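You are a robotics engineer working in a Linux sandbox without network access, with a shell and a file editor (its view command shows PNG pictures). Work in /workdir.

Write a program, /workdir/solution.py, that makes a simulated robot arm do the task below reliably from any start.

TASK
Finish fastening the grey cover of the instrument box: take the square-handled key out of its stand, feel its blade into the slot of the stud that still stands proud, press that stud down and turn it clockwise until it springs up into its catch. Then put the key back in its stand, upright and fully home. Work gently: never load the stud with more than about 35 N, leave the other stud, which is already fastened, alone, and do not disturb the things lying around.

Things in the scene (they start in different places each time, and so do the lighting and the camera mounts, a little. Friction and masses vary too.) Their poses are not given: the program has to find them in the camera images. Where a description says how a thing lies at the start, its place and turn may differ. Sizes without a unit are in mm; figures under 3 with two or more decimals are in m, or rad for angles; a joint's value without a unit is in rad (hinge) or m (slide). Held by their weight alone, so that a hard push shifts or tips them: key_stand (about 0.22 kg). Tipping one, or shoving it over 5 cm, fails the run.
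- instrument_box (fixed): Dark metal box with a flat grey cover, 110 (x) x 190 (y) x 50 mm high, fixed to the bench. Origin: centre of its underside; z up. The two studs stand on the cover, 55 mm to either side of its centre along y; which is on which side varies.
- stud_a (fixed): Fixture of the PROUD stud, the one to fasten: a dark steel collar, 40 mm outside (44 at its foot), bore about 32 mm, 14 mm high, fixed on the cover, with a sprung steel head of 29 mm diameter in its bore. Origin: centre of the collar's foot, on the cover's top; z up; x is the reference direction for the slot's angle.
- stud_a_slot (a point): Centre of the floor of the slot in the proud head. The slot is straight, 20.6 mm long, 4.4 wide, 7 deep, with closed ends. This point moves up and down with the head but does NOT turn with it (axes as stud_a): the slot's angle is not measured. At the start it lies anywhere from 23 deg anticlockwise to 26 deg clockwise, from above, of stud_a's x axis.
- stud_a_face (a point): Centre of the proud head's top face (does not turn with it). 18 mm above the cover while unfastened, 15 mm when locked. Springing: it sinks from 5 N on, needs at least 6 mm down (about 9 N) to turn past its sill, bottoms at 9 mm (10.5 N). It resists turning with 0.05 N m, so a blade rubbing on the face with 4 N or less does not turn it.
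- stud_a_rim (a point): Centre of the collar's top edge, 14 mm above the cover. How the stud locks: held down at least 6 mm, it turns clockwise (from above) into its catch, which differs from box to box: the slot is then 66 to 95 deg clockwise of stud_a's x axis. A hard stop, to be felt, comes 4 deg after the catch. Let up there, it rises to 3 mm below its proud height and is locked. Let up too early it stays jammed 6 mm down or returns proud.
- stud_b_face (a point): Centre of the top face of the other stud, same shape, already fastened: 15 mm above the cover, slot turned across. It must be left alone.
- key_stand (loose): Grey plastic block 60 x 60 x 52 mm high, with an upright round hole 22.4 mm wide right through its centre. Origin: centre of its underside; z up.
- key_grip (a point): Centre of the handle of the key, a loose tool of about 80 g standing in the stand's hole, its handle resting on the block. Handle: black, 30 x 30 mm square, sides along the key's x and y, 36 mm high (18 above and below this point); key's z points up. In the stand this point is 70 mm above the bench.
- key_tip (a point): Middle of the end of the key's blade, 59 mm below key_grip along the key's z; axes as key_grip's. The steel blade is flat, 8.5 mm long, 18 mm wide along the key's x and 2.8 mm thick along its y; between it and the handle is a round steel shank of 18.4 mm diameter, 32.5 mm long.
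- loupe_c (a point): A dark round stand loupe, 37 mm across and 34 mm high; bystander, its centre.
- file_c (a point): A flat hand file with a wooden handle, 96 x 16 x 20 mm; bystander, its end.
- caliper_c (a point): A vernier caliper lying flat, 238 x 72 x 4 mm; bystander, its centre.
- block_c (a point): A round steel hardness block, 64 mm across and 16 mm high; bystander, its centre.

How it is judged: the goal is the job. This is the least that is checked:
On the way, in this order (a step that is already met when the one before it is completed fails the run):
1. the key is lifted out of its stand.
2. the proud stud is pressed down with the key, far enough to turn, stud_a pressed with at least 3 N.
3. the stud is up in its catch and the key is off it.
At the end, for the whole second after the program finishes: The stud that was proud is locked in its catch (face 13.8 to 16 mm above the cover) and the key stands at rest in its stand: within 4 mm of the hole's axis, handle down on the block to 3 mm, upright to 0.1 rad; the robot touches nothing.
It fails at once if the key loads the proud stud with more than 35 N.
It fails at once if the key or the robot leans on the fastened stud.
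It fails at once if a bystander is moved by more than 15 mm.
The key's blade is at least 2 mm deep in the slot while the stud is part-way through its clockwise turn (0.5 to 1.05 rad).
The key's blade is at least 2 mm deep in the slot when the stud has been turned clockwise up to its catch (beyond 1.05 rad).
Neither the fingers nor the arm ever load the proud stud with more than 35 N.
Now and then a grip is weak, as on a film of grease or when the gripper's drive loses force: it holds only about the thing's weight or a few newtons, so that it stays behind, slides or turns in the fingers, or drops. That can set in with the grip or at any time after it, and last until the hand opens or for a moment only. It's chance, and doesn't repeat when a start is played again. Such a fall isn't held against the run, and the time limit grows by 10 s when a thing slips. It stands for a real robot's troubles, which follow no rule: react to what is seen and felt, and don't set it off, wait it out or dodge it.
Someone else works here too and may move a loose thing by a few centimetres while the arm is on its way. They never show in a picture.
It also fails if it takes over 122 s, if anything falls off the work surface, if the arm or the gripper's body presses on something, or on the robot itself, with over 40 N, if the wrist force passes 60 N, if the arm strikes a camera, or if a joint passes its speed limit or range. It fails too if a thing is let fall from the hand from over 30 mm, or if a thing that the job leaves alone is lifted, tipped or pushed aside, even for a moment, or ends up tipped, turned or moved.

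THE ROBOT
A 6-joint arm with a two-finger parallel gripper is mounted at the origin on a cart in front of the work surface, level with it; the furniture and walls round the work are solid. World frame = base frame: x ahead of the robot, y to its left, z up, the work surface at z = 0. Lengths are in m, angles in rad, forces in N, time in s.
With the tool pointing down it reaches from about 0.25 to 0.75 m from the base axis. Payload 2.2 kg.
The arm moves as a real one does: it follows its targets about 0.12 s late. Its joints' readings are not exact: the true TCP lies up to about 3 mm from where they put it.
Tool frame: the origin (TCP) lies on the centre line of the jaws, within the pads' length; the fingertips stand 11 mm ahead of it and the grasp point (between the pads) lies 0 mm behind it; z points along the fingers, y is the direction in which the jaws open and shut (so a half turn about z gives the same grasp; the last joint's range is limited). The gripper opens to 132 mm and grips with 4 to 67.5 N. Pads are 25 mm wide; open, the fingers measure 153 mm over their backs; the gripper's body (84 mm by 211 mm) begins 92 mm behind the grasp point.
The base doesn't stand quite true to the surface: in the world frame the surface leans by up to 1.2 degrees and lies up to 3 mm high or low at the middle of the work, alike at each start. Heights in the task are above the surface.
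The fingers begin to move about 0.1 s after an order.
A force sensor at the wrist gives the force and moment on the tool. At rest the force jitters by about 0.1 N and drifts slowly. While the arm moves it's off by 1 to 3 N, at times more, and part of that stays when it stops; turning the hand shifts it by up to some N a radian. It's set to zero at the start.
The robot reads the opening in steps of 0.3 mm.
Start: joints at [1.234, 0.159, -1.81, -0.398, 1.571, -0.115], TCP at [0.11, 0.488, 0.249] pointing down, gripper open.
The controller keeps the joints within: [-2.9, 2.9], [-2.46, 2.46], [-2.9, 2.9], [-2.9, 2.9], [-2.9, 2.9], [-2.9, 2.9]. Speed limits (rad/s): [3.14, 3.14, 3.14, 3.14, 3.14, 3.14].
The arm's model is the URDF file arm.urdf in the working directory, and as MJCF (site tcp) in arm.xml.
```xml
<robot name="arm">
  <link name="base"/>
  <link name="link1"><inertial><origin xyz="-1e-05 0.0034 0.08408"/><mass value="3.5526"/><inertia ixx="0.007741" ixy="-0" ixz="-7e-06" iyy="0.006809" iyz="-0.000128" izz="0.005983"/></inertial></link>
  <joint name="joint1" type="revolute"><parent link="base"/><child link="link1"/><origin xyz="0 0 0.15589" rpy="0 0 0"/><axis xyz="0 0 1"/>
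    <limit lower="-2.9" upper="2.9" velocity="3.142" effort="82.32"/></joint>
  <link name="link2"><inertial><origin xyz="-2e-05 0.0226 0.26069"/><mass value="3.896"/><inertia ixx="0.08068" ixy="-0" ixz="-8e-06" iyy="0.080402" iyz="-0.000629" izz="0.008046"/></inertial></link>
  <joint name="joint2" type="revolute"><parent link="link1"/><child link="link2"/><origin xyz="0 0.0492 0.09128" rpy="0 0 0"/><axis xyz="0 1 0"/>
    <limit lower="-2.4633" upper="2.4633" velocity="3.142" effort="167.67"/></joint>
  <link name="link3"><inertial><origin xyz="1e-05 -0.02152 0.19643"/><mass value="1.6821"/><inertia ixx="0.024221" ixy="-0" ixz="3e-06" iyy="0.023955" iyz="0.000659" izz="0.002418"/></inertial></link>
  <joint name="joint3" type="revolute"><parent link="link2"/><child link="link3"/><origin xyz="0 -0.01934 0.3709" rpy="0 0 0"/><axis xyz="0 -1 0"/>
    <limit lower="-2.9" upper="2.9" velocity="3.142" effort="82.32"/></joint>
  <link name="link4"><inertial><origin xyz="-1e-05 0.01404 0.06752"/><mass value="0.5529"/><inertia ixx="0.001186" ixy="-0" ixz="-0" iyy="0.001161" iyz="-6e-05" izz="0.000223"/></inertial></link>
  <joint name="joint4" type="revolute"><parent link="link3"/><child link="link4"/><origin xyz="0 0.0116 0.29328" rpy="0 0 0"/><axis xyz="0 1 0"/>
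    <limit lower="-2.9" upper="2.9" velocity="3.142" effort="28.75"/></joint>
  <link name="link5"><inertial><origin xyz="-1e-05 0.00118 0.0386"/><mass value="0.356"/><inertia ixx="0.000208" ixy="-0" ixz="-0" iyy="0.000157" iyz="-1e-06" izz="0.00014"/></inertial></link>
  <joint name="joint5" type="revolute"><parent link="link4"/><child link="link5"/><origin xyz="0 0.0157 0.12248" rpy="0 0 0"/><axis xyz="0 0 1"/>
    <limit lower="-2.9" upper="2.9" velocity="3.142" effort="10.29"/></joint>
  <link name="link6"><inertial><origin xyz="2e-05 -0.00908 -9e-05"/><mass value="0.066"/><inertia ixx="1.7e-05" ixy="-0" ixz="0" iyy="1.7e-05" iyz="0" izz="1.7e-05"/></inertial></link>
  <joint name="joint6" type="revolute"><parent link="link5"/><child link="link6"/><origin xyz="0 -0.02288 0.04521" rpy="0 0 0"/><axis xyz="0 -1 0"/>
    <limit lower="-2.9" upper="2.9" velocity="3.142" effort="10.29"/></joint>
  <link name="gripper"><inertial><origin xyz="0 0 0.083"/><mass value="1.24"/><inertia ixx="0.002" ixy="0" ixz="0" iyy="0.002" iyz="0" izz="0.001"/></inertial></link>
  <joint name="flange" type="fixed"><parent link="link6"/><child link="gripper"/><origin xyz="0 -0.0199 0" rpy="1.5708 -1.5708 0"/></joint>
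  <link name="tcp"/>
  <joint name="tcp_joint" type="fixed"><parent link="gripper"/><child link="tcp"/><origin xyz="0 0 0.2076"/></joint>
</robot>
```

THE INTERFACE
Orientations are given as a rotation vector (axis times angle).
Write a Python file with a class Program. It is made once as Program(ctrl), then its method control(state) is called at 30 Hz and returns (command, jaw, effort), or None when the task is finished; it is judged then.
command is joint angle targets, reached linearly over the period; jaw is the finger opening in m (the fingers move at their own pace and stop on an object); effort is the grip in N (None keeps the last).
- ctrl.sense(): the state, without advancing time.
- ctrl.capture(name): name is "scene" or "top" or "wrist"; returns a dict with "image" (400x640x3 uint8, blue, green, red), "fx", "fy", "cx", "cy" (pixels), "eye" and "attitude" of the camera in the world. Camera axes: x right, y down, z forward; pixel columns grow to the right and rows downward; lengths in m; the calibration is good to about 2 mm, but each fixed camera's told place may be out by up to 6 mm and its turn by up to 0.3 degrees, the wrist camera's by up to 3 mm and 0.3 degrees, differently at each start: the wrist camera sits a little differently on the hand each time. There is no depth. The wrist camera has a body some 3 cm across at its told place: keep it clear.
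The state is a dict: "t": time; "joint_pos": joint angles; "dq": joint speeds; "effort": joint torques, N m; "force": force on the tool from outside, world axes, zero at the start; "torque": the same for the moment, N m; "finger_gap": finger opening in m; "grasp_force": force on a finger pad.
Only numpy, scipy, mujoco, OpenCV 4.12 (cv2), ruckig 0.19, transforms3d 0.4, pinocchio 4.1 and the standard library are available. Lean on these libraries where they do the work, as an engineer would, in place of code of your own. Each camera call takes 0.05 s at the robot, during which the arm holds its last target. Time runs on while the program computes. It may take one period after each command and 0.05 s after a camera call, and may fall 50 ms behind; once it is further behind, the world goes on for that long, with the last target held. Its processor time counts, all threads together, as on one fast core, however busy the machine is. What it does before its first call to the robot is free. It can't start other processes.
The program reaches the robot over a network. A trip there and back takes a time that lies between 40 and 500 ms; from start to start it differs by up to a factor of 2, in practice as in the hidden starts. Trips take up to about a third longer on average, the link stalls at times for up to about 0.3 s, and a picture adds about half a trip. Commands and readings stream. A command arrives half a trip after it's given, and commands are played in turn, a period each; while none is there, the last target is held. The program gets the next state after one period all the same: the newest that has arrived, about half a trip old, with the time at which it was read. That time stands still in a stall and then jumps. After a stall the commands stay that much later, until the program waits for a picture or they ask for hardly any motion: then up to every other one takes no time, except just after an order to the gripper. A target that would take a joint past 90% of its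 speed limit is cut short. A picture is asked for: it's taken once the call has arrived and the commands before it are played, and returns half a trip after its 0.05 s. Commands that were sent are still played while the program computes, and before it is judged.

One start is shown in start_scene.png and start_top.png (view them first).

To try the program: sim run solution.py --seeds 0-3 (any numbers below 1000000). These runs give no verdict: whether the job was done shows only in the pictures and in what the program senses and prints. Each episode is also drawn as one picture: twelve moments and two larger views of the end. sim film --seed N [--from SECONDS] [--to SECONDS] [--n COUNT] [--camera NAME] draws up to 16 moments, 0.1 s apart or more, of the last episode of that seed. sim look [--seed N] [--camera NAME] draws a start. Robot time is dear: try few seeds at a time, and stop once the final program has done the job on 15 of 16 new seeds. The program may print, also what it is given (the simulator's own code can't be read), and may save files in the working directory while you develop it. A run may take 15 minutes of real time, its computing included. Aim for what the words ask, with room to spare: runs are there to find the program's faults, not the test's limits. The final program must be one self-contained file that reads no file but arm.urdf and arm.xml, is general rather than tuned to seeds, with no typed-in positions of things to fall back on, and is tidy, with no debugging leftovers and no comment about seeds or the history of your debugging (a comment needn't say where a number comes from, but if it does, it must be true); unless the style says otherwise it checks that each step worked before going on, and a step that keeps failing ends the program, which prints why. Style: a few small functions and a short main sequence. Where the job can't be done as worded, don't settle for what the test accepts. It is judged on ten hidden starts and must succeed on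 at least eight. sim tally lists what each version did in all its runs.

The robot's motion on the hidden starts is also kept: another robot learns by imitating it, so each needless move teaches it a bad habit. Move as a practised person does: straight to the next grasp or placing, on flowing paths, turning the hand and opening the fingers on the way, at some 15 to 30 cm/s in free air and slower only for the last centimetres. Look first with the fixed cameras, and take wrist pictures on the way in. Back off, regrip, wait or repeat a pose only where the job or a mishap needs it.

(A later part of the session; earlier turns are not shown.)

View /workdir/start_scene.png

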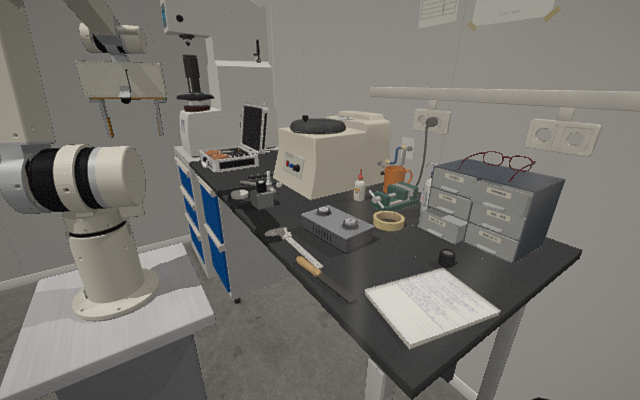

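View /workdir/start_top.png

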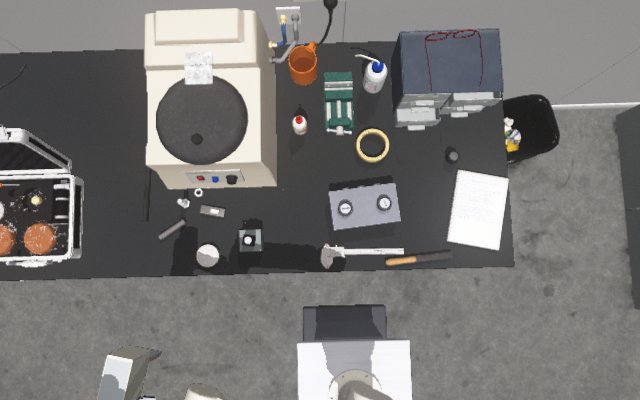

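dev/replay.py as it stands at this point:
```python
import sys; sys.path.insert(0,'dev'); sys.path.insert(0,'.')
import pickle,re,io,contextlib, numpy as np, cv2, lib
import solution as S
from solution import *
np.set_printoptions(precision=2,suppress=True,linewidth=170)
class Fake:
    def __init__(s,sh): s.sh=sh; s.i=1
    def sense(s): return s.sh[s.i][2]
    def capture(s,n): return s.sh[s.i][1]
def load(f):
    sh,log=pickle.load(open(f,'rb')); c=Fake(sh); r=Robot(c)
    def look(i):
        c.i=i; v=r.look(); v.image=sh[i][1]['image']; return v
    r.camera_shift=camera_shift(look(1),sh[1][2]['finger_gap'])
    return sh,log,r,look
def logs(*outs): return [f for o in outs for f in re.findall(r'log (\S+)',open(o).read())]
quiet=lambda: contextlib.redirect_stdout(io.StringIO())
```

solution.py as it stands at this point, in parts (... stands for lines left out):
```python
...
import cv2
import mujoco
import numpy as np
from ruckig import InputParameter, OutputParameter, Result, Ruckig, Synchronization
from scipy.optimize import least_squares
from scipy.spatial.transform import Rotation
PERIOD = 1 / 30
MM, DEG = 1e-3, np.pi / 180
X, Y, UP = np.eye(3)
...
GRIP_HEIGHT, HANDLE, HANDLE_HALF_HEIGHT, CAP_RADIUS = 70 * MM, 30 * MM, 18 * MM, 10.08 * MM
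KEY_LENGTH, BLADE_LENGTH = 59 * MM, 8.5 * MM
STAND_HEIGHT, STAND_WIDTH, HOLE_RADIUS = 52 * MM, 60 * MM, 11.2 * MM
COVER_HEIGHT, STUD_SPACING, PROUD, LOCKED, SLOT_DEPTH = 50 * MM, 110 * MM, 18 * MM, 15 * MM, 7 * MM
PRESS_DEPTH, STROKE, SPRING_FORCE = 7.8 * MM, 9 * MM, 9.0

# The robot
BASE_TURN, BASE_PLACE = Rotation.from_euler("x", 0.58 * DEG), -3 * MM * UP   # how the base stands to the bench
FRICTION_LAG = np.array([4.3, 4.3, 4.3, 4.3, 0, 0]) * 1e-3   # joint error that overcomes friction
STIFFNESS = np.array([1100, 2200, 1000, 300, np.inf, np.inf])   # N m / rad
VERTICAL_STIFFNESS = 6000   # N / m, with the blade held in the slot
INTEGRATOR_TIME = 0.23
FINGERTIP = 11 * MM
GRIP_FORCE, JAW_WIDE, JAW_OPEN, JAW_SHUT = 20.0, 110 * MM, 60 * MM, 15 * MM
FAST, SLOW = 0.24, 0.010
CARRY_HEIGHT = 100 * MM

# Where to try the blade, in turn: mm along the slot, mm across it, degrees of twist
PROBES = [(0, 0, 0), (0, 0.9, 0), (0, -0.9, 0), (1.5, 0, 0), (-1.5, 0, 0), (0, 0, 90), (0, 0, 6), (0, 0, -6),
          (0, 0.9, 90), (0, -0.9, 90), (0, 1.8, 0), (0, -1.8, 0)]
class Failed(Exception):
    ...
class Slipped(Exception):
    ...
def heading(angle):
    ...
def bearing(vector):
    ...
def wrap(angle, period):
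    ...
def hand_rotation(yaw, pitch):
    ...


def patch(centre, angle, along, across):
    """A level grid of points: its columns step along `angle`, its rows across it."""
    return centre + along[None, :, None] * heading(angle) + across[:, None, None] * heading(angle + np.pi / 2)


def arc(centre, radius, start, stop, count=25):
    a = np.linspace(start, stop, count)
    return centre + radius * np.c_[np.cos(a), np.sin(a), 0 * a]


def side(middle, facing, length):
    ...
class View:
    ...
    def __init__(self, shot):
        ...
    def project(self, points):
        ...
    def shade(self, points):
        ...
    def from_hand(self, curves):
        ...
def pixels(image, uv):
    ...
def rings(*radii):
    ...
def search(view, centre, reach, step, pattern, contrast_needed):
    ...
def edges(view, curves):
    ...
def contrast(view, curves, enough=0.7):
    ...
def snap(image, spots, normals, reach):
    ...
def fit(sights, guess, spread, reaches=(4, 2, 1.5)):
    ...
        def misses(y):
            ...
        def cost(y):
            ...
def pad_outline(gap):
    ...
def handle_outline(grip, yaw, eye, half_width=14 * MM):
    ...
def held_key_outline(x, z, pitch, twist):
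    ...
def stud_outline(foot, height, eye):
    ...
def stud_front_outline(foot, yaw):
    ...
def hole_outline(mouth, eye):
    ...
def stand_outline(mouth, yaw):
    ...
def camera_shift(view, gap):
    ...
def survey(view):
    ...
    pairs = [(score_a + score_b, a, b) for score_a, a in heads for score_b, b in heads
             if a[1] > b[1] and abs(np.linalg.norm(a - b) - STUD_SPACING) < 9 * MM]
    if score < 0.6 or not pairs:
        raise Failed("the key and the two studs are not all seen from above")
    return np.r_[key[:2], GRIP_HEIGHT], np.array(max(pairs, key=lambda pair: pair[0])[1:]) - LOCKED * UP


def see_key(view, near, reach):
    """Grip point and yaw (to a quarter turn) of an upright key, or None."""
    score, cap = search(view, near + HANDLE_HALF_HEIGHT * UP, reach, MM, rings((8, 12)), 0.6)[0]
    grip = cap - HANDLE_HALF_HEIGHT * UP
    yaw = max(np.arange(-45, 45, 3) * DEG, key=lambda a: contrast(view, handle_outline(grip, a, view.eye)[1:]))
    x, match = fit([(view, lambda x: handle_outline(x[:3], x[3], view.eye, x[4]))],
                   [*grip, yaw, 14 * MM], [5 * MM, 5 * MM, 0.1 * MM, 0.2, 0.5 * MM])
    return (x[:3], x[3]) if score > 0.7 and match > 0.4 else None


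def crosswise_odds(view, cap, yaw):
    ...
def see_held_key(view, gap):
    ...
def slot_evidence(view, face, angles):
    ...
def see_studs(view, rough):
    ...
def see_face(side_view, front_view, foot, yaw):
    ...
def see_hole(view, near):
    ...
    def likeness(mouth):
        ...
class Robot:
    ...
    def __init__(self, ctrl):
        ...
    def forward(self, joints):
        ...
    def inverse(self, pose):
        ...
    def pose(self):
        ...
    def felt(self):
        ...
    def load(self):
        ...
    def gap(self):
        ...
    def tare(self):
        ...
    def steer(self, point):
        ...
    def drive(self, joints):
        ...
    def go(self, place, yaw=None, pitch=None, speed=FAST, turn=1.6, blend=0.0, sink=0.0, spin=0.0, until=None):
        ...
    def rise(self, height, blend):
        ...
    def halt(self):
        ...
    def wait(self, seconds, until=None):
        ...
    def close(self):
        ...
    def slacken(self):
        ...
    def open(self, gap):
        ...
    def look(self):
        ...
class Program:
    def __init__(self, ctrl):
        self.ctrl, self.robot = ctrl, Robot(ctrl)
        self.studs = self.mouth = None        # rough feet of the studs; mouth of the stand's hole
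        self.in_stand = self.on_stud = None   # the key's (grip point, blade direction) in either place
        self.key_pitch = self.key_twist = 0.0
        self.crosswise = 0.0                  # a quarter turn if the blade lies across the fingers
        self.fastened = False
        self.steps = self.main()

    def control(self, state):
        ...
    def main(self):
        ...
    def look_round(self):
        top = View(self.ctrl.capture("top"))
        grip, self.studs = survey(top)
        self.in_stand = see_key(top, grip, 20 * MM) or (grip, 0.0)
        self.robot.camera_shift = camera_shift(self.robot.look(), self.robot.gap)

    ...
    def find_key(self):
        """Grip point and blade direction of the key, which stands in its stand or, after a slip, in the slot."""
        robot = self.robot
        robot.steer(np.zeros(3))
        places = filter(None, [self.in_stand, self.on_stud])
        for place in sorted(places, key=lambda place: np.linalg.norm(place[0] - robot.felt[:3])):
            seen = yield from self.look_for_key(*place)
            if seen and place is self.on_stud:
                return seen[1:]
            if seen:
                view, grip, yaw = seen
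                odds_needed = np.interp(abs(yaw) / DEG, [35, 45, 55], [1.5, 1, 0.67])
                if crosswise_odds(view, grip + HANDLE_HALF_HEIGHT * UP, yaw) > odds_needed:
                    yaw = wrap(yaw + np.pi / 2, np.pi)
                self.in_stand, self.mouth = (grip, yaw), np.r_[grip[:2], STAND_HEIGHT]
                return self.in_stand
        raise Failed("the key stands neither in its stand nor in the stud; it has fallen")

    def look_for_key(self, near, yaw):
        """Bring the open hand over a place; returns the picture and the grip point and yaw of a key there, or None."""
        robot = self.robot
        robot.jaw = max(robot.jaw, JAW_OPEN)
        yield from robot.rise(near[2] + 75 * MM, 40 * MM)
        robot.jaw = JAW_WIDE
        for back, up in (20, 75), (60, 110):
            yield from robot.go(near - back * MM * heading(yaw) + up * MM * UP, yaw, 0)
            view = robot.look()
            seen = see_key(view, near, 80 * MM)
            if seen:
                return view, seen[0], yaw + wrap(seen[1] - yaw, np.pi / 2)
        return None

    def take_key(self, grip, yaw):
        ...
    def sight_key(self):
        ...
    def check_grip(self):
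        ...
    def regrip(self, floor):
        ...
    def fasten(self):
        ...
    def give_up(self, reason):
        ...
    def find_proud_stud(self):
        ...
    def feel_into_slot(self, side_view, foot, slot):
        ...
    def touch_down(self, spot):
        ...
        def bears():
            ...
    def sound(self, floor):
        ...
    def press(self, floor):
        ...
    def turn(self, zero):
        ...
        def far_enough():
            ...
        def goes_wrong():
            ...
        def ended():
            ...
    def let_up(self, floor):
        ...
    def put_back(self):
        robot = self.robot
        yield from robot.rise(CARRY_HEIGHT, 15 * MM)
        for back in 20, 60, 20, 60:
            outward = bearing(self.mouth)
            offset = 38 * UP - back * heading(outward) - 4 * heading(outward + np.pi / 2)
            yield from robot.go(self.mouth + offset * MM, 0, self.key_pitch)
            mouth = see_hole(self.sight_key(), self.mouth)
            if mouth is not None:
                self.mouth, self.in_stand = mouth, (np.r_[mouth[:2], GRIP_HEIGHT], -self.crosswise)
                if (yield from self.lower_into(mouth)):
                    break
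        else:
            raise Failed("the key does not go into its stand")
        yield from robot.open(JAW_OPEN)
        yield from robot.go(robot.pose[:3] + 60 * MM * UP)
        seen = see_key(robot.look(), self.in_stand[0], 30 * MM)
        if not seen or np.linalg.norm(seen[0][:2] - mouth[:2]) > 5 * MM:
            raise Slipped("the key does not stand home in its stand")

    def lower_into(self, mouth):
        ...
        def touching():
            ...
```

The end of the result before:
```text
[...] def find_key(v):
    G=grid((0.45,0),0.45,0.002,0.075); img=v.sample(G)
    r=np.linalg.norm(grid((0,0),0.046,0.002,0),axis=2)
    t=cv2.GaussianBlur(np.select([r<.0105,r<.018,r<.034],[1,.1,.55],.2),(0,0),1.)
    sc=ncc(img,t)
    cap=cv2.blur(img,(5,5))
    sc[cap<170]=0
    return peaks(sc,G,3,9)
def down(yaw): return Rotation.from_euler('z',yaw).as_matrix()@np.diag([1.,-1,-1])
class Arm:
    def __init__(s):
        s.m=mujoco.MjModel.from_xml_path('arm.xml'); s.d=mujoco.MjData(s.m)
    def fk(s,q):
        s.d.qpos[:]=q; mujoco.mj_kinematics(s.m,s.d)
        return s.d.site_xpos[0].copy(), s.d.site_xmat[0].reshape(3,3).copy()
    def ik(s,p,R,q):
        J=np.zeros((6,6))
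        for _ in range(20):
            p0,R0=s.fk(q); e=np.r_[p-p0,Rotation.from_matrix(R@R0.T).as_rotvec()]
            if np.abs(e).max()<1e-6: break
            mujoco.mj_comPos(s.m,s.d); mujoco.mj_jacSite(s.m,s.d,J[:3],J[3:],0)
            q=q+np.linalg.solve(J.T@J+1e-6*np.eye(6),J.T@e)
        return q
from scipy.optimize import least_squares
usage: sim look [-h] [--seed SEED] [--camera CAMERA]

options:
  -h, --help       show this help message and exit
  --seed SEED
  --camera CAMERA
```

```bash
cd /workdir && ls data/top_* | wc -l; sim look --seed 308 --camera top; sim look --seed 308 --camera scene; python3 - <<'EOF'
import sys,glob; sys.path.insert(0,'dev')
from replay import *
d=pickle.load(open('data/snap0.pkl','rb'))
for n in ('top','scene'):
    v=View(d[n]); print(n,v.eye,v.lens[0,0])
cv2.imwrite('data/a.png',np.hstack([cv2.resize(d['top']['image'][0:280,80:340],None,fx=3,fy=3),cv2.resize(d['scene']['image'][40:250,220:430],None,fx=4,fy=4)]))
with quiet(): sh,log,r,look=load('data/run_39374_7226.pkl')
look(2); print(r.mount)
for f in glob.glob('data/run_*.pkl')[:8]:
    sh,log=pickle.load(open(f,'rb')); v=View(sh[0][1]); print(v.eye, v.project(np.array([[.56,.17,0.],[.56,.17,.2]])))
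EOF
```

View /workdir/data/a.png

```text
60
picture: /workdir/pics/look_74.png
picture: /workdir/pics/look_75.png
top [0.4  0.07 1.37] 477.0698732626227
scene [ 0.1  -0.62  0.4 ] 288.6844637391341
(array([ 0.07, -0.02, -0.19]), array([[-0.  , -0.97, -0.22],
       [ 1.  , -0.  , -0.  ],
       [ 0.  , -0.22,  0.97]]))
[0.37 0.06 1.4 ] [[292.29 186.25]
 [286.45 175.89]]
[0.39 0.08 1.4 ] [[278.12 195.72]
 [272.92 186.27]]
[0.38 0.07 1.39] [[275.41 188.08]
 [269.51 177.76]]
[0.39 0.06 1.41] [[294.54 185.17]
 [288.61 175.84]]
[0.37 0.08 1.39] [[285.38 189.34]
 [280.27 178.74]]
[0.39 0.06 1.38] [[280.57 183.12]
 [274.41 173.4 ]]
[0.38 0.07 1.4 ] [[292.51 192.07]
 [286.91 181.81]]
[0.37 0.05 1.37] [[277.02 194.45]
 [270.21 183.3 ]]
```

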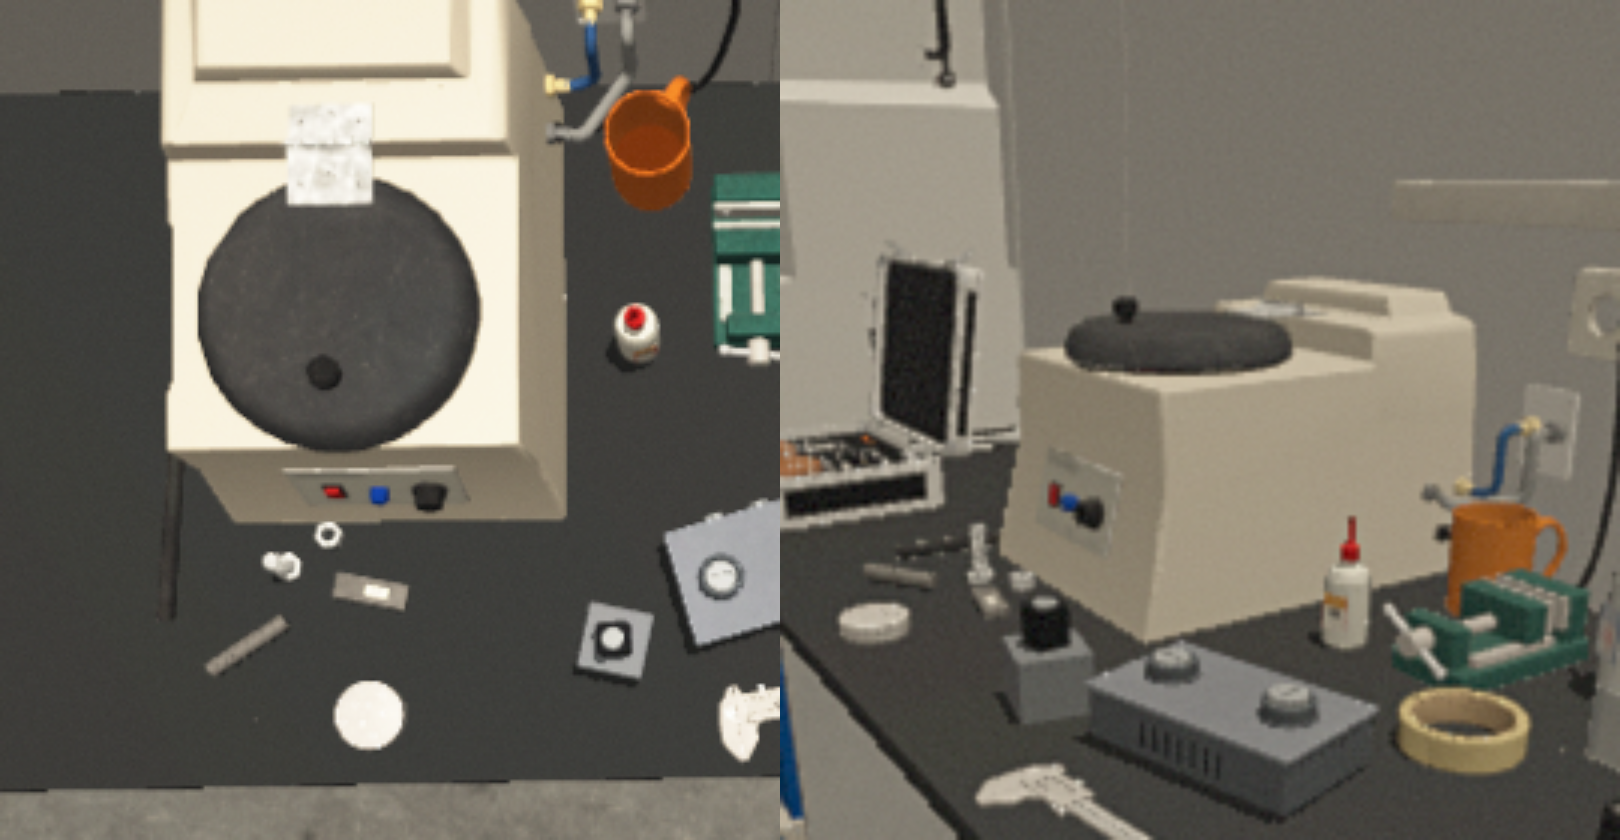

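```bash
cd /workdir && cp pics/look_74.png data/top_308.png; python3 - <<'EOF'
import sys,glob; sys.path.insert(0,'dev')
from replay import *
d=pickle.load(open('data/snap0.pkl','rb'))
T,Sx=View(d['top']),View(d['scene'])
def tri(a,b):
    a=np.array([80+(a[0]+.5)/3-.5,(a[1]+.5)/3-.5]); b=np.array([220+(b[0]-780+.5)/4-.5,40+(b[1]+.5)/4-.5])
    r=least_squares(lambda p:np.r_[T.project(p)-a,Sx.project(p)-b],[.6,.3,.1]); return r.x*1e3,r.fun
print('foot R',tri((566,518),(1146,638)))
print('foot L',tri((236,520),(1000,555)))
print('top R',tri((519,443),(1165,392)))
print('top L',tri((168,448),(1022,355)))
print('top back R',tri((517,157),(1374,365)))
print('knob',tri((428,497),(1088,515)))
print('lid knob',tri((323,372),(1125,303)))
print('bottle',tri((634,316),(1351,520)))
out=[]
for f in glob.glob('data/run_*.pkl'):
    sh,log=pickle.load(open(f,'rb')); g,st=survey(View(sh[0][1])); gy=[l[2][3] for l in log if l[4]<.02][0]
    out.append(np.r_[g[:2]*1e3,gy/DEG,st[0,:2]*1e3,st[1,:2]*1e3])
print(np.array(sorted(out,key=lambda o:-o[0])).round(0))
print(cv2.imread('data/top_308.png').shape)
EOF
```

```text
foot R (array([595.92, 211.53,  13.81]), array([ 0.72, -1.37, -1.94,  0.18]))
foot L (array([599.02, 530.37,   6.87]), array([ 0.31, -0.75, -1.24,  0.08]))
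top R (array([627.03, 227.18, 228.68]), array([ 0.7 , -1.23, -1.99,  0.21]))
top L (array([627.73, 512.19, 226.46]), array([ 0.4 , -0.91, -1.71,  0.12]))
top back R (array([862.81, 226.38, 232.48]), array([ 0.7 , -0.88, -1.71,  0.27]))
knob (array([603.73, 327.06, 100.18]), array([ 0.44, -0.92, -1.44,  0.12]))
lid knob (array([672.56, 370.06, 288.27]), array([ 0.46, -0.86, -1.6 ,  0.16]))
bottle (array([763.39, 137.23, 115.4 ]), array([ 1.14, -1.55, -2.51,  0.37]))
[[ 530.  244.   16.  556.  122.  536.   14.]
 [ 528.  268.   33.  536.  -84.  542. -194.]
 [ 520.  160.  -11.  538.  -40.  508. -146.]
 [ 518.  156.   27.  582.  -22.  564. -128.]
 [ 518.  172.   28.  572.   44.  546.  -62.]
 [ 500.  124.   17.  594.   20.  564.  -84.]
 [ 494.  264.  -37.  502.   28.  480.  -80.]
 [ 492.  298.  -24.  510.  -22.  492. -130.]
 [ 484.  264.  -35.  536.  134.  516.   26.]
 [ 480.  292.  -42.  520.   26.  488.  -78.]
 [ 476.  222.   44.  518.   52.  536.  -54.]
 [ 472.  152.   23.  568.   52.  558.  -56.]
 [ 472.  166.    3.  528.   68.  558.  -38.]
 [ 464.  176.   49.  528.   -4.  530. -114.]
 [ 458.  242.  -19.  570.  -74.  562. -182.]
 [ 444.  250.  -48.  508.   34.  506.  -74.]
 [ 438.  220.   25.  546.   64.  518.  -42.]
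 [ 434.  166.   15.  560.   -8.  574. -118.]
 [ 432.  288.   -4.  552.  -54.  578. -160.]
 [ 428.  262.  -21.  558.  -98.  562. -208.]
 [ 426.  222.    5.  554.   98.  548.  -12.]
 [ 424.  274.  -29.  508.   50.  488.  -58.]
 [ 424.  154.   12.  566.   44.  552.  -64.]
 [ 422.  370.  -38.  562.  -78.  570. -188.]
 [ 422.  284.  -29.  572.   44.  540.  -60.]
 [ 416.  286.   36.  516.  -24.  538. -132.]
 [ 412.  200.    8.  564.  -10.  540. -118.]
 [ 408.  138.   25.  560.   -8.  568. -116.]
 [ 406.  194.  -27.  422.  -44.  426. -154.]
 [ 400.  192.   27.  546.   -8.  526. -116.]
 [ 394.  196.  -34.  568.  -54.  586. -162.]
 [ 394.  264.   51.  550.  -42.  558. -150.]]
(400, 640, 3)
```

```bash
cd /workdir && time (for s in $(seq 1000 1119); do p=$(sim look --seed $s --camera top | sed 's/picture: //'); mv $p data/top_$s.png; done)
cat > dev/layout.py <<'EOF'
import sys,glob; sys.path.insert(0,'dev')
from replay import *
d=pickle.load(open('data/snap0.pkl','rb')); ref=d['top']
sift=cv2.SIFT_create(); m=np.zeros((400,640),np.uint8); m[:185]=255; m[185:290,:200]=255; m[185:290,440:]=255
k0,d0=sift.detectAndCompute(ref['image'],m)
def view(f):
    im=cv2.imread(f); k,dd=sift.detectAndCompute(im,m)
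    ms=[a for a,b in cv2.BFMatcher().knnMatch(dd,d0,k=2) if a.distance<.75*b.distance]
    H,_=cv2.estimateAffinePartial2D(np.float32([k[a.queryIdx].pt for a in ms]),np.float32([k0[a.trainIdx].pt for a in ms]),ransacReprojThreshold=2)
    return View({**ref,'image':cv2.warpAffine(im,H,(640,400),flags=cv2.INTER_CUBIC)})
if __name__=='__main__':
    out=[]
    for f in sorted(glob.glob('data/top_*.png')):
        try:
            v=view(f); g,st=survey(v); s=see_key(v,g,.02) or (g,np.nan)
            out.append(np.r_[int(f[9:-4]),s[0][:2]*1e3,s[1]/DEG,st[0,:2]*1e3,st[1,:2]*1e3])
        except Exception as e: print(f,repr(e))
    out=np.array(out); np.save('data/layout.npy',out)
    def clear(p,yaw,c):
        pts=np.r_[np.c_[np.full(150,c[0]),c[1]+2*np.arange(150)],np.c_[c[0]+2*np.arange(150),np.full(150,c[1])]]-p
        a=np.abs(pts@heading(yaw)[:2])-42; b=np.abs(pts@heading(yaw+np.pi/2)[:2])-105.5
        return np.where((a<0)&(b<0),np.maximum(a,b),np.hypot(np.maximum(a,0),np.maximum(b,0))).min()
    rows=[[*o,clear(o[1:3],o[3]*DEG,(615,220)),clear(o[1:3],o[3]*DEG+np.pi/2,(615,220)),clear(o[1:3],0,(615,220)),np.hypot(*np.maximum([622,224]-o[4:6],0))-113.6] for o in out]
    rows=np.array(rows); print(len(rows))
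    print(rows[np.argsort(rows[:,8:11].min(1))[:25]].round(0)); print(rows[np.argsort(rows[:,11])[:10]].round(0))
    print(np.nanmin(out,0),np.nanmax(out,0))
EOF
python3 dev/layout.py
```

```text
181
[[ 308.  582.  153.  -16.  568.  -42.  568. -152.  -29.   32.   -9.  158.]
 [1066.  538.  297.  -19.  444.   72.  436.  -36.    3.  -29.   35.  120.]
 [1009.  539.  263.   24.  494.  -22.  480. -130.   11.  -28.   34.  164.]
 [ 114.  537.  215.    5.  546.  -48.  558. -158.   36.  -27.   36.  169.]
 [ 154.  535.  247.   14.  560.  126.  542.   18.   29.  -27.   38.    2.]
 [1056.  534.  232.    4.  464.  -90.  470. -202.   38.  -26.   39.  238.]
 [1002.  540.  190.   20.  504.   20.  496.  -92.   38.  -25.   33.  122.]
 [1079.  532.  262.    2.  518.   90.  506.  -18.   39.  -23.   41.   56.]
 [ 143.  522.  283.    3.  442.   50.  452.  -58.   47.  -14.   51.  137.]
 [1007.  522.  216.   32.  558.   98.  536.  -10.   39.  -13.   51.   28.]
 [1074.  518.  296.   16.  518.   78.  540.  -30.   30.  -13.   55.   66.]
 [1097.  521.  223.    4.  496.  -60.  468. -168.   52.  -11.   52.  197.]
 [1100.  530.  172.  -42.  504.  -40.  472. -146.  -11.   51.   43.  176.]
 [1055.  518.  279.   -5.  488.   72.  482.  -38.   46.  -11.   55.   89.]
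 [1032.  515.  303.   28.  534.  -78.  546. -186.   13.  -10.   58.  201.]
 [1033.  519.  219.    1.  506.  -10.  514. -120.   54.   -9.   54.  148.]
 [1004.  512.  300.   20.  564.   34.  556.  -76.   27.   -8.   61.   85.]
 [1092.  514.  275.   55.  492.  -62.  524. -170.   -7.    6.   59.  201.]
 [1062.  511.  274.  -28.  500.  -70.  490. -178.   18.   -6.   62.  205.]
 [1058.  569.  131.  -24.  522.  -44.  542. -154.   -6.   58.    4.  172.]
 [ 111.  510.  238.   30.  562.  -32.  572. -144.   40.   -5.   63.  149.]
 [1076.  515.  202.   18.  490.  -20.  492. -130.   59.   -5.   58.  164.]
 [1108.  527.  161.  -39.  524.  -74.  536. -184.   -4.   59.   46.  200.]
 [ 118.  510.  232.    6.  516.   94.  498.  -14.   61.   -3.   63.   54.]
 [1028.  508.  239.   35.  484.  -24.  462. -132.   35.   -2.   65.  170.]]
[[1025.  436.  238.   16.  600.  120.  586.   10.  125.   66.  137.   -7.]
 [1022.  407.  259.  -53.  568.  124.  578.   16.   99.  113.  166.    0.]
 [1031.  419.  169.   23.  564.  126.  574.   16.  159.   95.  154.    0.]
 [ 154.  535.  247.   14.  560.  126.  542.   18.   29.  -27.   38.    2.]
 [1075.  500.  282.    1.  588.  102.  574.   -8.   73.    9.   73.   13.]
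 [ 102.  393.  209.  -17.  542.  122.  528.   12.  151.  109.  180.   16.]
 [1018.  481.  305.    7.  538.  124.  560.   16.   81.   25.   92.   17.]
 [1114.  432.  305.  -20.  534.  120.  552.   12.  107.   69.  141.   23.]
 [1007.  522.  216.   32.  558.   98.  536.  -10.   39.  -13.   51.   28.]
 [1118.  404.  349.   29.  582.   88.  550.  -16.  124.   99.  169.   28.]]
[ 100.    387.74   77.02  -52.66  424.   -108.    428.   -220.  ] [1119.    581.99  385.47   55.61  600.    128.    600.     18.  ]

real	8m2.824s
user	0m5.629s
sys	0m1.672s
```

```bash
cd /workdir && python3 - <<'EOF'
s=open('solution.py').read()
def rep(a,b):
    global s
    assert s.count(a)==1,(a,s.count(a))
    s=s.replace(a,b)
rep('''FINGERTIP = 11 * MM
''','''FINGERTIP, BODY = 11 * MM, np.array([84, 211]) * MM
''')
rep('''def arc(centre,''','''def roomy_yaw(obstacles, place, yaws):
    """The first of the yaws that keeps the gripper's body over `place` clear of the obstacles, or else the best."""
    def clearance(yaw):
        offsets = np.abs((obstacles - place) @ hand_rotation(yaw, 0))[:, :2]
        return (offsets - BODY / 2).max(axis=1).min(initial=10 * MM)

    return max(yaws, key=clearance)


def arc(centre,''')
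rep('''def see_key(view,''','''def see_machines(view, key):
    """Points of the bench, beside and beyond the key, that are taken up by a big light-coloured machine."""
    grid = patch(key * [1, 1, 0], 0, np.arange(0, 650, 4) * MM, np.arange(-300, 600, 4) * MM)
    shade = view.shade(grid)
    light = cv2.morphologyEx(np.uint8(shade > np.percentile(shade, 25) + 0.4), cv2.MORPH_OPEN, np.ones((3, 3)))
    cv2.fillPoly(light, cv2.findContours(light, cv2.RETR_EXTERNAL, cv2.CHAIN_APPROX_SIMPLE)[0], 1)
    return grid[cv2.morphologyEx(light, cv2.MORPH_OPEN, np.ones((55, 55)), borderValue=0) > 0]


def see_key(view,''')
rep('''        self.in_stand = self.on_stud = None   # the key's (grip point, blade direction) in either place
''','''        self.in_stand = self.on_stud = None   # the key's (grip point, yaw) in either place
        self.machines = None
''')
rep('''        self.in_stand = see_key(top, grip, 20 * MM) or (grip, 0.0)
''','''        self.in_stand, self.machines = see_key(top, grip, 20 * MM) or (grip, 0.0), see_machines(top, grip)
''')
rep('''"""Grip point and blade direction of the key, which stands in its stand or, after a slip, in the slot."""''',
    '''"""Where, and at what yaw, to grip the key, which stands in its stand or, after a slip, in the slot."""''')
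rep('''                odds_needed = np.interp(abs(yaw) / DEG, [35, 45, 55], [1.5, 1, 0.67])
                if crosswise_odds(view, grip + HANDLE_HALF_HEIGHT * UP, yaw) > odds_needed:
                    yaw = wrap(yaw + np.pi / 2, np.pi)
                self.in_stand, self.mouth = (grip, yaw), np.r_[grip[:2], STAND_HEIGHT]
''','''                yaws = [yaw, wrap(yaw + np.pi / 2, np.pi)]
                odds_needed = np.interp(abs(yaw) / DEG, [35, 45, 55], [1.5, 1, 0.67])
                if crosswise_odds(view, grip + HANDLE_HALF_HEIGHT * UP, yaw) > odds_needed:
                    yaws.reverse()
                self.in_stand, self.mouth = (grip, roomy_yaw(self.machines, grip, yaws)), np.r_[grip[:2], STAND_HEIGHT]
''')
rep('''        robot.jaw = JAW_WIDE
        for back, up''','''        robot.jaw, yaw = JAW_WIDE, roomy_yaw(self.machines, near, [yaw, wrap(yaw + np.pi / 2, np.pi)])
        for back, up''')
rep('''            outward = bearing(self.mouth)
''','''            yaw = roomy_yaw(self.machines, self.mouth, np.arange(0, 91, 15) * DEG)
            outward = max(bearing(self.mouth), yaw)
''')
rep('robot.go(self.mouth + offset * MM, 0, self.key_pitch)','robot.go(self.mouth + offset * MM, yaw, self.key_pitch)')
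rep('(np.r_[mouth[:2], GRIP_HEIGHT], -self.crosswise)','(np.r_[mouth[:2], GRIP_HEIGHT], yaw)')
open('solution.py','w').write(s)
EOF
cat > dev/mach.py <<'EOF'
import sys,glob,time; sys.path.insert(0,'dev')
from layout import *
L=np.load('data/layout.npy'); rows=[]; ims=[]
for o in L:
    v=view(f'data/top_{int(o[0])}.png'); g=np.r_[o[1:3]/1e3,.07]; t=time.time(); M=see_machines(v,g); y=o[3]*DEG
    a=roomy_yaw(M,g,[y,wrap(y+np.pi/2,np.pi)]); b=roomy_yaw(M,g,np.arange(0,91,15)*DEG); t=time.time()-t
    near=M[(M[:,0]<.68)] if len(M) else M
    rows.append([*o[:4],len(M),*(near.min(0)[:2]*1e3 if len(near) else (0,0)),(M[:,1]<.15).sum() if len(M) else 0,a/DEG,b/DEG,t*1e3])
rows=np.array(rows); print(rows.min(0).round(0)); print(rows.max(0).round(0))
print(rows[(np.abs(rows[:,8]-rows[:,3])>1)|(rows[:,9]>0)].round(0))
print('odd'); print(rows[(np.abs(rows[:,5]-598)>10)|(np.abs(rows[:,6]-213)>12)|(rows[:,7]>0)].round(0))
EOF
python3 dev/mach.py; awk 'length>120{print FILENAME": "FNR": "length}' solution.py
```

```text
[100. 388.  77. -53.   0.   0.   0.   0. -53.   0.   3.]
[ 1119.   582.   385.    56. 14169.   655.   266.     0.    74.    30.    16.]
[[ 1092.   514.   275.    55. 12582.   634.   219.     0.   -35.     0.    15.]
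 [ 1108.   527.   161.   -39. 11109.   635.   221.     0.    51.     0.     9.]
 [  308.   582.   153.   -16. 13829.   598.   245.     0.    74.    30.    16.]]
odd
[[ 100.  462.  147. ...  -43.    0.    5.]
 [1000.  433.  181. ...  -34.    0.    5.]
 [1001.  439.  130. ...   18.    0.    5.]
 ...
 [ 158.  462.  254. ...  -44.    0.   14.]
 [ 159.  431.  162. ...   12.    0.   12.]
 [ 308.  582.  153. ...   74.   30.   16.]]
```

```bash
cd /workdir && cat > dev/mach2.py <<'EOF'
import sys,glob,time; sys.path.insert(0,'dev')
from layout import *
L=np.load('data/layout.npy'); ims=[]
for o in L[[0,1,2,3,4,5,6,7,8,9,10,-1]]:
    v=view(f'data/top_{int(o[0])}.png'); g=np.r_[o[1:3]/1e3,.07]; M=see_machines(v,g)
    im=v.colour.astype(np.uint8).copy()
    for u in v.project(M[::3]).astype(int) if len(M) else []:
        if 0<=u[1]<400: im[u[1],u[0]]=(0,0,255)
    ims.append(im[:290,60:380])
    c=v.colour; print(o[0],len(M),'bench',c[230,300-130],'front',c[165,175],'side',c[110,262],'top',c[140,245])
cv2.imwrite('data/a.png',np.vstack([np.hstack(ims[k*4:k*4+4]) for k in range(3)]))
EOF
python3 dev/mach2.py
```

View /workdir/data/a.png

```text
100.0 0 bench [66. 70. 73.] front [ 91. 105. 114.] side [ 85.  97. 106.] top [235. 239. 242.]
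1000.0 0 bench [63. 64. 69.] front [102. 121. 133.] side [ 88. 104. 116.] top [235. 239. 240.]
1001.0 0 bench [69. 68. 69.] front [103. 115. 124.] side [ 92. 103. 110.] top [221. 230. 234.]
1002.0 13232 bench [55. 58. 59.] front [102. 123. 137.] side [ 90. 107. 121.] top [214. 238. 244.]
1003.0 0 bench [65. 64. 63.] front [ 98. 108. 113.] side [68. 76. 79.] top [236. 244. 247.]
1004.0 12625 bench [62. 61. 61.] front [135. 151. 159.] side [173. 190. 199.] top [231. 241. 245.]
1005.0 10238 bench [59. 57. 56.] front [100. 108. 114.] side [106. 115. 122.] top [233. 243. 247.]
1006.0 10676 bench [61. 63. 63.] front [102. 118. 126.] side [ 83.  94. 103.] top [225. 231. 236.]
1007.0 3480 bench [66. 66. 65.] front [115. 130. 139.] side [108. 122. 131.] top [232. 238. 241.]
1008.0 13153 bench [56. 57. 56.] front [135. 153. 164.] side [130. 147. 157.] top [223. 238. 244.]
1009.0 12494 bench [55. 57. 60.] front [ 84. 100. 112.] side [ 82.  97. 109.] top [234. 239. 243.]
308.0 13829 bench [65. 65. 67.] front [119. 138. 152.] side [ 91. 107. 118.] top [237. 241. 243.]
```

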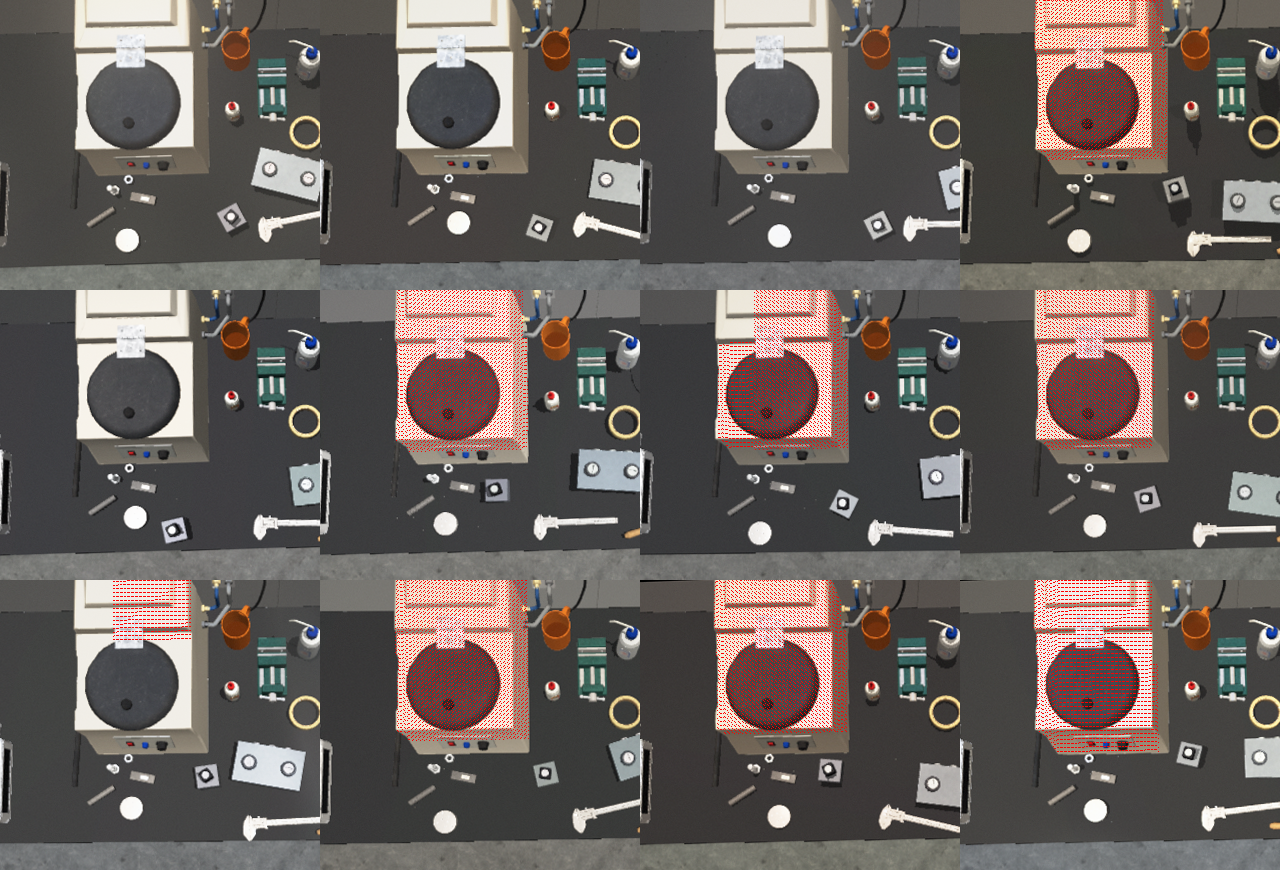

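```bash
cd /workdir && python3 - <<'EOF'
s=open('solution.py').read()
i=s.index('def see_machines'); j=s.index('def see_key(view')
s=s[:i]+'''def see_machines(view, key):
    """Points, level with the gripper's body and beyond the key, that the light top of a big machine takes up."""
    step, smallest = 4 * MM, 0.035   # m, square m
    grid = patch(key + 160 * MM * UP, 0, np.arange(0, 0.65, step), np.arange(-0.3, 0.6, step))
    shade = view.shade(grid)
    light = cv2.morphologyEx(np.uint8(shade > np.percentile(shade, 25) + 0.9), cv2.MORPH_CLOSE, np.ones((3, 3)))
    taken = np.zeros_like(light)
    for outline in cv2.findContours(light, cv2.RETR_EXTERNAL, cv2.CHAIN_APPROX_SIMPLE)[0]:
        if cv2.contourArea(outline) * step ** 2 > smallest:
            cv2.fillConvexPoly(taken, cv2.convexHull(outline), 1)
    return grid[taken > 0]


'''+s[j:]
s=s.replace("min(initial=10 * MM)","min(initial=25 * MM)")
open('solution.py','w').write(s)
EOF
sed -i 's/np.abs(rows\[:,5\]-598)>10/np.abs(rows[:,5]-627)>9/; s/np.abs(rows\[:,6\]-213)>12/np.abs(rows[:,6]-227)>9/' dev/mach.py; python3 dev/mach.py; python3 dev/mach2.py >/dev/null
```

View /workdir/data/a.png

```text
[ 100.  388.   77.  -53. 6553.  542.  100.    0.  -53.    0.    6.]
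[ 1119.   582.   385.    56. 27850.   630.   237.  6510.    90.    75.    27.]
[[ 1010.   563.   139.    15. 10446.   627.   235.     0.    15.    15.    13.]
 [ 1037.   514.   188.    22. 26750.   558.   100.  6510.    22.    15.    18.]
 [ 1058.   569.   131.   -24. 10561.   625.   231.     0.    66.    15.    14.]
 [ 1087.   526.   172.   -20.  9969.   622.   232.     0.    70.     0.    12.]
 [ 1089.   510.   274.    49.  9539.   626.   230.     0.   -41.     0.    13.]
 [ 1092.   514.   275.    55.  9680.   626.   235.     0.   -35.     0.    13.]
 [ 1100.   530.   172.   -42.  9836.   626.   232.     0.    48.     0.    13.]
 [ 1108.   527.   161.   -39.  8466.   623.   229.     0.    51.     0.    11.]
 [  111.   510.   238.    30. 26572.   546.   114.  5209.    30.    15.    27.]
 [ 1119.   516.   160.   -23.  9844.   624.   228.     0.    67.     0.    13.]
 [  117.   510.   158.   -26. 11802.   542.   198.     0.    64.    45.    14.]
 [  131.   492.   274.    51.  9150.   628.   230.     0.   -39.     0.    12.]
 [  132.   550.   153.    -0. 11381.   550.   193.     0.    90.    75.    14.]
 [  146.   535.   170.   -16. 10117.   623.   226.     0.    74.     0.    13.]
 [  154.   535.   247.    14. 27850.   543.   115.  5208.    14.    15.    24.]
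 [  308.   582.   153.   -16. 10864.   626.   233.     0.    74.    30.     9.]]
odd
[[ 1004.   512.   300.    20. 11362.   568.   192.     0.    20.     0.    12.]
 [ 1022.   407.   259.   -53. 20696.   547.   119.  3345.   -53.     0.    14.]
 [ 1023.   412.   220.    -6.  9445.   544.   196.     0.    -6.     0.     8.]
 [ 1032.   515.   303.    28. 10921.   543.   155.   863.    28.     0.     9.]
 [ 1033.   519.   219.     1. 11374.   575.   191.     0.     1.     0.    10.]
 [ 1037.   514.   188.    22. 26750.   558.   100.  6510.    22.    15.    18.]
 [ 1048.   425.   227.    56.  9510.   577.   191.     0.    56.     0.     8.]
 [ 1051.   465.   241.   -24. 10325.   573.   189.     0.   -24.     0.     9.]
 [ 1052.   405.   296.   -16.  7581.   629.   236.     0.   -16.     0.     8.]
 [  106.   443.   260.    40. 10081.   543.   192.     0.    40.     0.    13.]
 [ 1062.   511.   274.   -28. 11312.   547.   198.     0.   -28.     0.     9.]
 [ 1063.   420.   263.   -21. 10320.   568.   179.    36.   -21.     0.     9.]
 [ 1074.   518.   296.    16.  9785.   618.   228.     0.    16.     0.    13.]
 [ 1077.   475.   289.   -12. 10636.   543.   197.     0.   -12.     0.    12.]
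 [ 1104.   404.   143.    10.  9100.   580.   191.     0.    10.     0.    13.]
 [  111.   510.   238.    30. 26572.   546.   114.  5209.    30.    15.    27.]
 [ 1117.   438.   188.   -21.  9914.   574.   192.     0.   -21.     0.    13.]
 [ 1118.   404.   349.    29.  9267.   544.   197.     0.    29.     0.    12.]
 [  117.   510.   158.   -26. 11802.   542.   198.     0.    64.    45.    14.]
 [  132.   550.   153.    -0. 11381.   550.   193.     0.    90.    75.    14.]
 [  134.   434.   256.   -32.  8275.   622.   236.     0.   -32.     0.    11.]
 [  148.   434.   297.   -27.  8177.   626.   237.     0.   -27.     0.    11.]
 [  151.   399.   185.   -32. 16623.   563.   197.  2440.   -32.     0.    17.]
 [  154.   535.   247.    14. 27850.   543.   115.  5208.    14.    15.    24.]]
```

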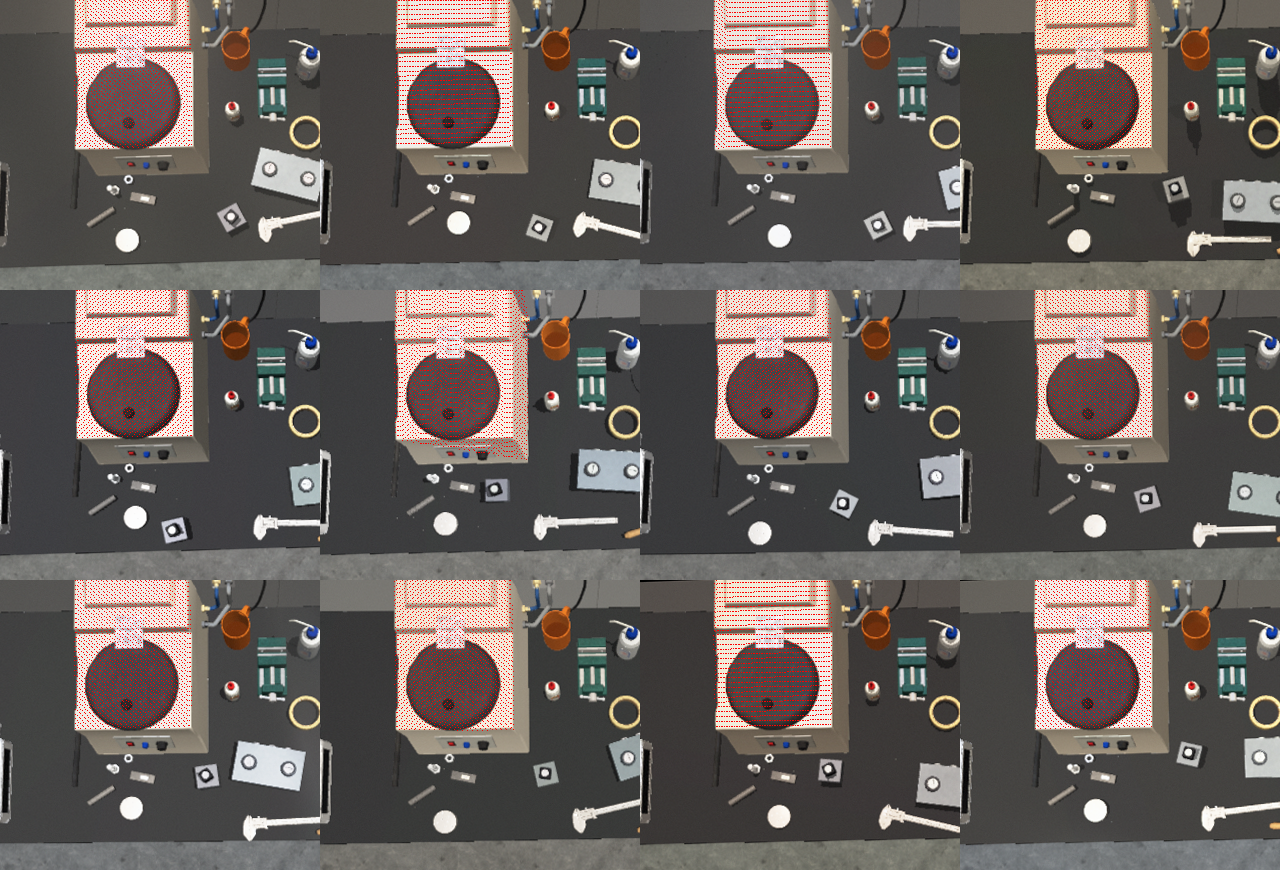

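```bash
cd /workdir && for k in 0.1 0.14; do sed -i -E "s/np.percentile\(shade, [0-9]+\) [+-] [0-9.]+\)/np.percentile(shade, 92) - $k)/" solution.py; echo == $k; python3 dev/mach.py; done
```

```text
== 0.1
[ 100.  388.   77.  -53. 6416.  546.  195.    0.  -53.    0.    7.]
[ 1119.   582.   385.    56. 21359.   633.   238.  3689.    74.    30.    22.]
[[ 1010.   563.   139.    15. 10396.   627.   235.     0.    15.    15.    14.]
 [ 1037.   514.   188.    22. 21359.   566.   200.  3689.    22.    15.    22.]
 [ 1058.   569.   131.   -24. 10459.   625.   235.     0.    66.    15.    11.]
 [ 1087.   526.   172.   -20.  9750.   626.   232.     0.    70.     0.    14.]
 [ 1089.   510.   274.    49.  9371.   630.   234.     0.   -41.     0.    12.]
 [ 1092.   514.   275.    55.  9393.   630.   235.     0.   -35.     0.    13.]
 [ 1100.   530.   172.   -42.  9709.   626.   232.     0.    48.     0.    14.]
 [ 1108.   527.   161.   -39.  6469.   627.   233.     0.    51.     0.     7.]
 [  111.   510.   238.    30. 11230.   546.   198.     0.    30.    15.     9.]
 [ 1119.   516.   160.   -23.  9559.   628.   232.     0.    67.     0.    13.]
 [  117.   510.   158.   -26.  9554.   622.   234.     0.    64.     0.    12.]
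 [  131.   492.   274.    51.  9075.   628.   234.     0.   -39.     0.    13.]
 [  146.   535.   170.   -16.  9824.   627.   230.     0.    74.     0.    12.]
 [  154.   535.   247.    14. 11572.   547.   195.     0.    14.    15.    13.]
 [  308.   582.   153.   -16. 10766.   626.   233.     0.    74.    30.    12.]]
odd
[[ 1005.   473.   224.    -1.  8625.   629.   236.     0.    -1.     0.    11.]
 [ 1023.   412.   220.    -6.  7668.   628.   236.     0.    -6.     0.    10.]
 [ 1034.   433.   338.    47.  8034.   625.   238.     0.    47.     0.    11.]
 [ 1037.   514.   188.    22. 21359.   566.   200.  3689.    22.    15.    22.]
 [ 1046.   450.   305.   -20.  8367.   626.   237.     0.   -20.     0.    12.]
 [ 1052.   405.   296.   -16.  7524.   629.   236.     0.   -16.     0.    11.]
 [ 1063.   420.   263.   -21.  9316.   572.   195.     0.   -21.     0.     8.]
 [  107.   390.   285.   -41.  7194.   630.   237.     0.   -41.     0.    10.]
 [ 1098.   461.   188.     5.  8590.   625.   236.     0.     5.     0.    13.]
 [  111.   510.   238.    30. 11230.   546.   198.     0.    30.    15.     9.]
 [  124.   504.   129.   -23.  9239.   628.   237.     0.   -23.     0.    13.]
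 [  125.   424.   290.    32.  7783.   624.   238.     0.    32.     0.    13.]
 [  127.   407.   258.    21.  7685.   623.   238.     0.    21.     0.    10.]
 [  134.   434.   256.   -32.  8048.   626.   236.     0.   -32.     0.    12.]
 [  140.   515.   121.   -10.  9511.   627.   237.     0.   -10.     0.    14.]
 [  148.   434.   297.   -27.  8062.   626.   237.     0.   -27.     0.    11.]
 [  151.   399.   185.   -32.  8905.   563.   197.     0.   -32.     0.    12.]
 [  154.   535.   247.    14. 11572.   547.   195.     0.    14.    15.    13.]]
== 0.14
[ 100.  388.   77.  -53. 6471.  546.  184.    0.  -53.    0.    9.]
[ 1119.   582.   385.    56. 23494.   633.   238.  3759.    74.    30.    24.]
[[ 1010.   563.   139.    15. 10397.   627.   235.     0.    15.    15.    13.]
 [ 1037.   514.   188.    22. 23494.   566.   184.  3759.    22.    15.    24.]
 [ 1058.   569.   131.   -24. 10488.   625.   235.     0.    66.    15.    12.]
 [ 1087.   526.   172.   -20.  9750.   626.   232.     0.    70.     0.    12.]
 [ 1089.   510.   274.    49.  9417.   630.   234.     0.   -41.     0.    13.]
 [ 1092.   514.   275.    55.  9433.   630.   235.     0.   -35.     0.    12.]
 [ 1100.   530.   172.   -42.  9781.   626.   232.     0.    48.     0.    11.]
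 [ 1108.   527.   161.   -39.  8127.   627.   233.     0.    51.     0.     9.]
 [  111.   510.   238.    30. 15015.   546.   198.  2829.    30.    15.    14.]
 [ 1119.   516.   160.   -23.  9604.   628.   232.     0.    67.     0.    11.]
 [  117.   510.   158.   -26.  9610.   622.   234.     0.    64.     0.    11.]
 [  131.   492.   274.    51.  9086.   628.   234.     0.   -39.     0.    10.]
 [  146.   535.   170.   -16.  9867.   627.   230.     0.    74.     0.    11.]
 [  154.   535.   247.    14. 11572.   547.   195.     0.    14.    15.    12.]
 [  308.   582.   153.   -16. 10768.   626.   233.     0.    74.    30.    11.]]
odd
[[ 1005.   473.   224.    -1.  8682.   629.   236.     0.    -1.     0.    11.]
 [ 1022.   407.   259.   -53.  9120.   547.   195.     0.   -53.     0.    12.]
 [ 1023.   412.   220.    -6.  7701.   628.   236.     0.    -6.     0.    11.]
 [ 1037.   514.   188.    22. 23494.   566.   184.  3759.    22.    15.    24.]
 [ 1046.   450.   305.   -20.  8392.   626.   237.     0.   -20.     0.    10.]
 [ 1052.   405.   296.   -16.  7555.   629.   236.     0.   -16.     0.    11.]
 [ 1063.   420.   263.   -21.  9393.   572.   191.     0.   -21.     0.    13.]
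 [  107.   390.   285.   -41.  7267.   626.   237.     0.   -41.     0.    10.]
 [ 1098.   461.   188.     5.  8602.   625.   236.     0.     5.     0.    10.]
 [  111.   510.   238.    30. 15015.   546.   198.  2829.    30.    15.    14.]
 [  124.   504.   129.   -23.  9245.   628.   237.     0.   -23.     0.    10.]
 [  125.   424.   290.    32.  7872.   624.   238.     0.    32.     0.    10.]
 [  134.   434.   256.   -32.  8133.   626.   236.     0.   -32.     0.    10.]
 [  148.   434.   297.   -27.  8099.   626.   237.     0.   -27.     0.    10.]
 [  151.   399.   185.   -32. 13399.   563.   197.     0.   -32.     0.    14.]
 [  154.   535.   247.    14. 11572.   547.   195.     0.    14.    15.    12.]]
```

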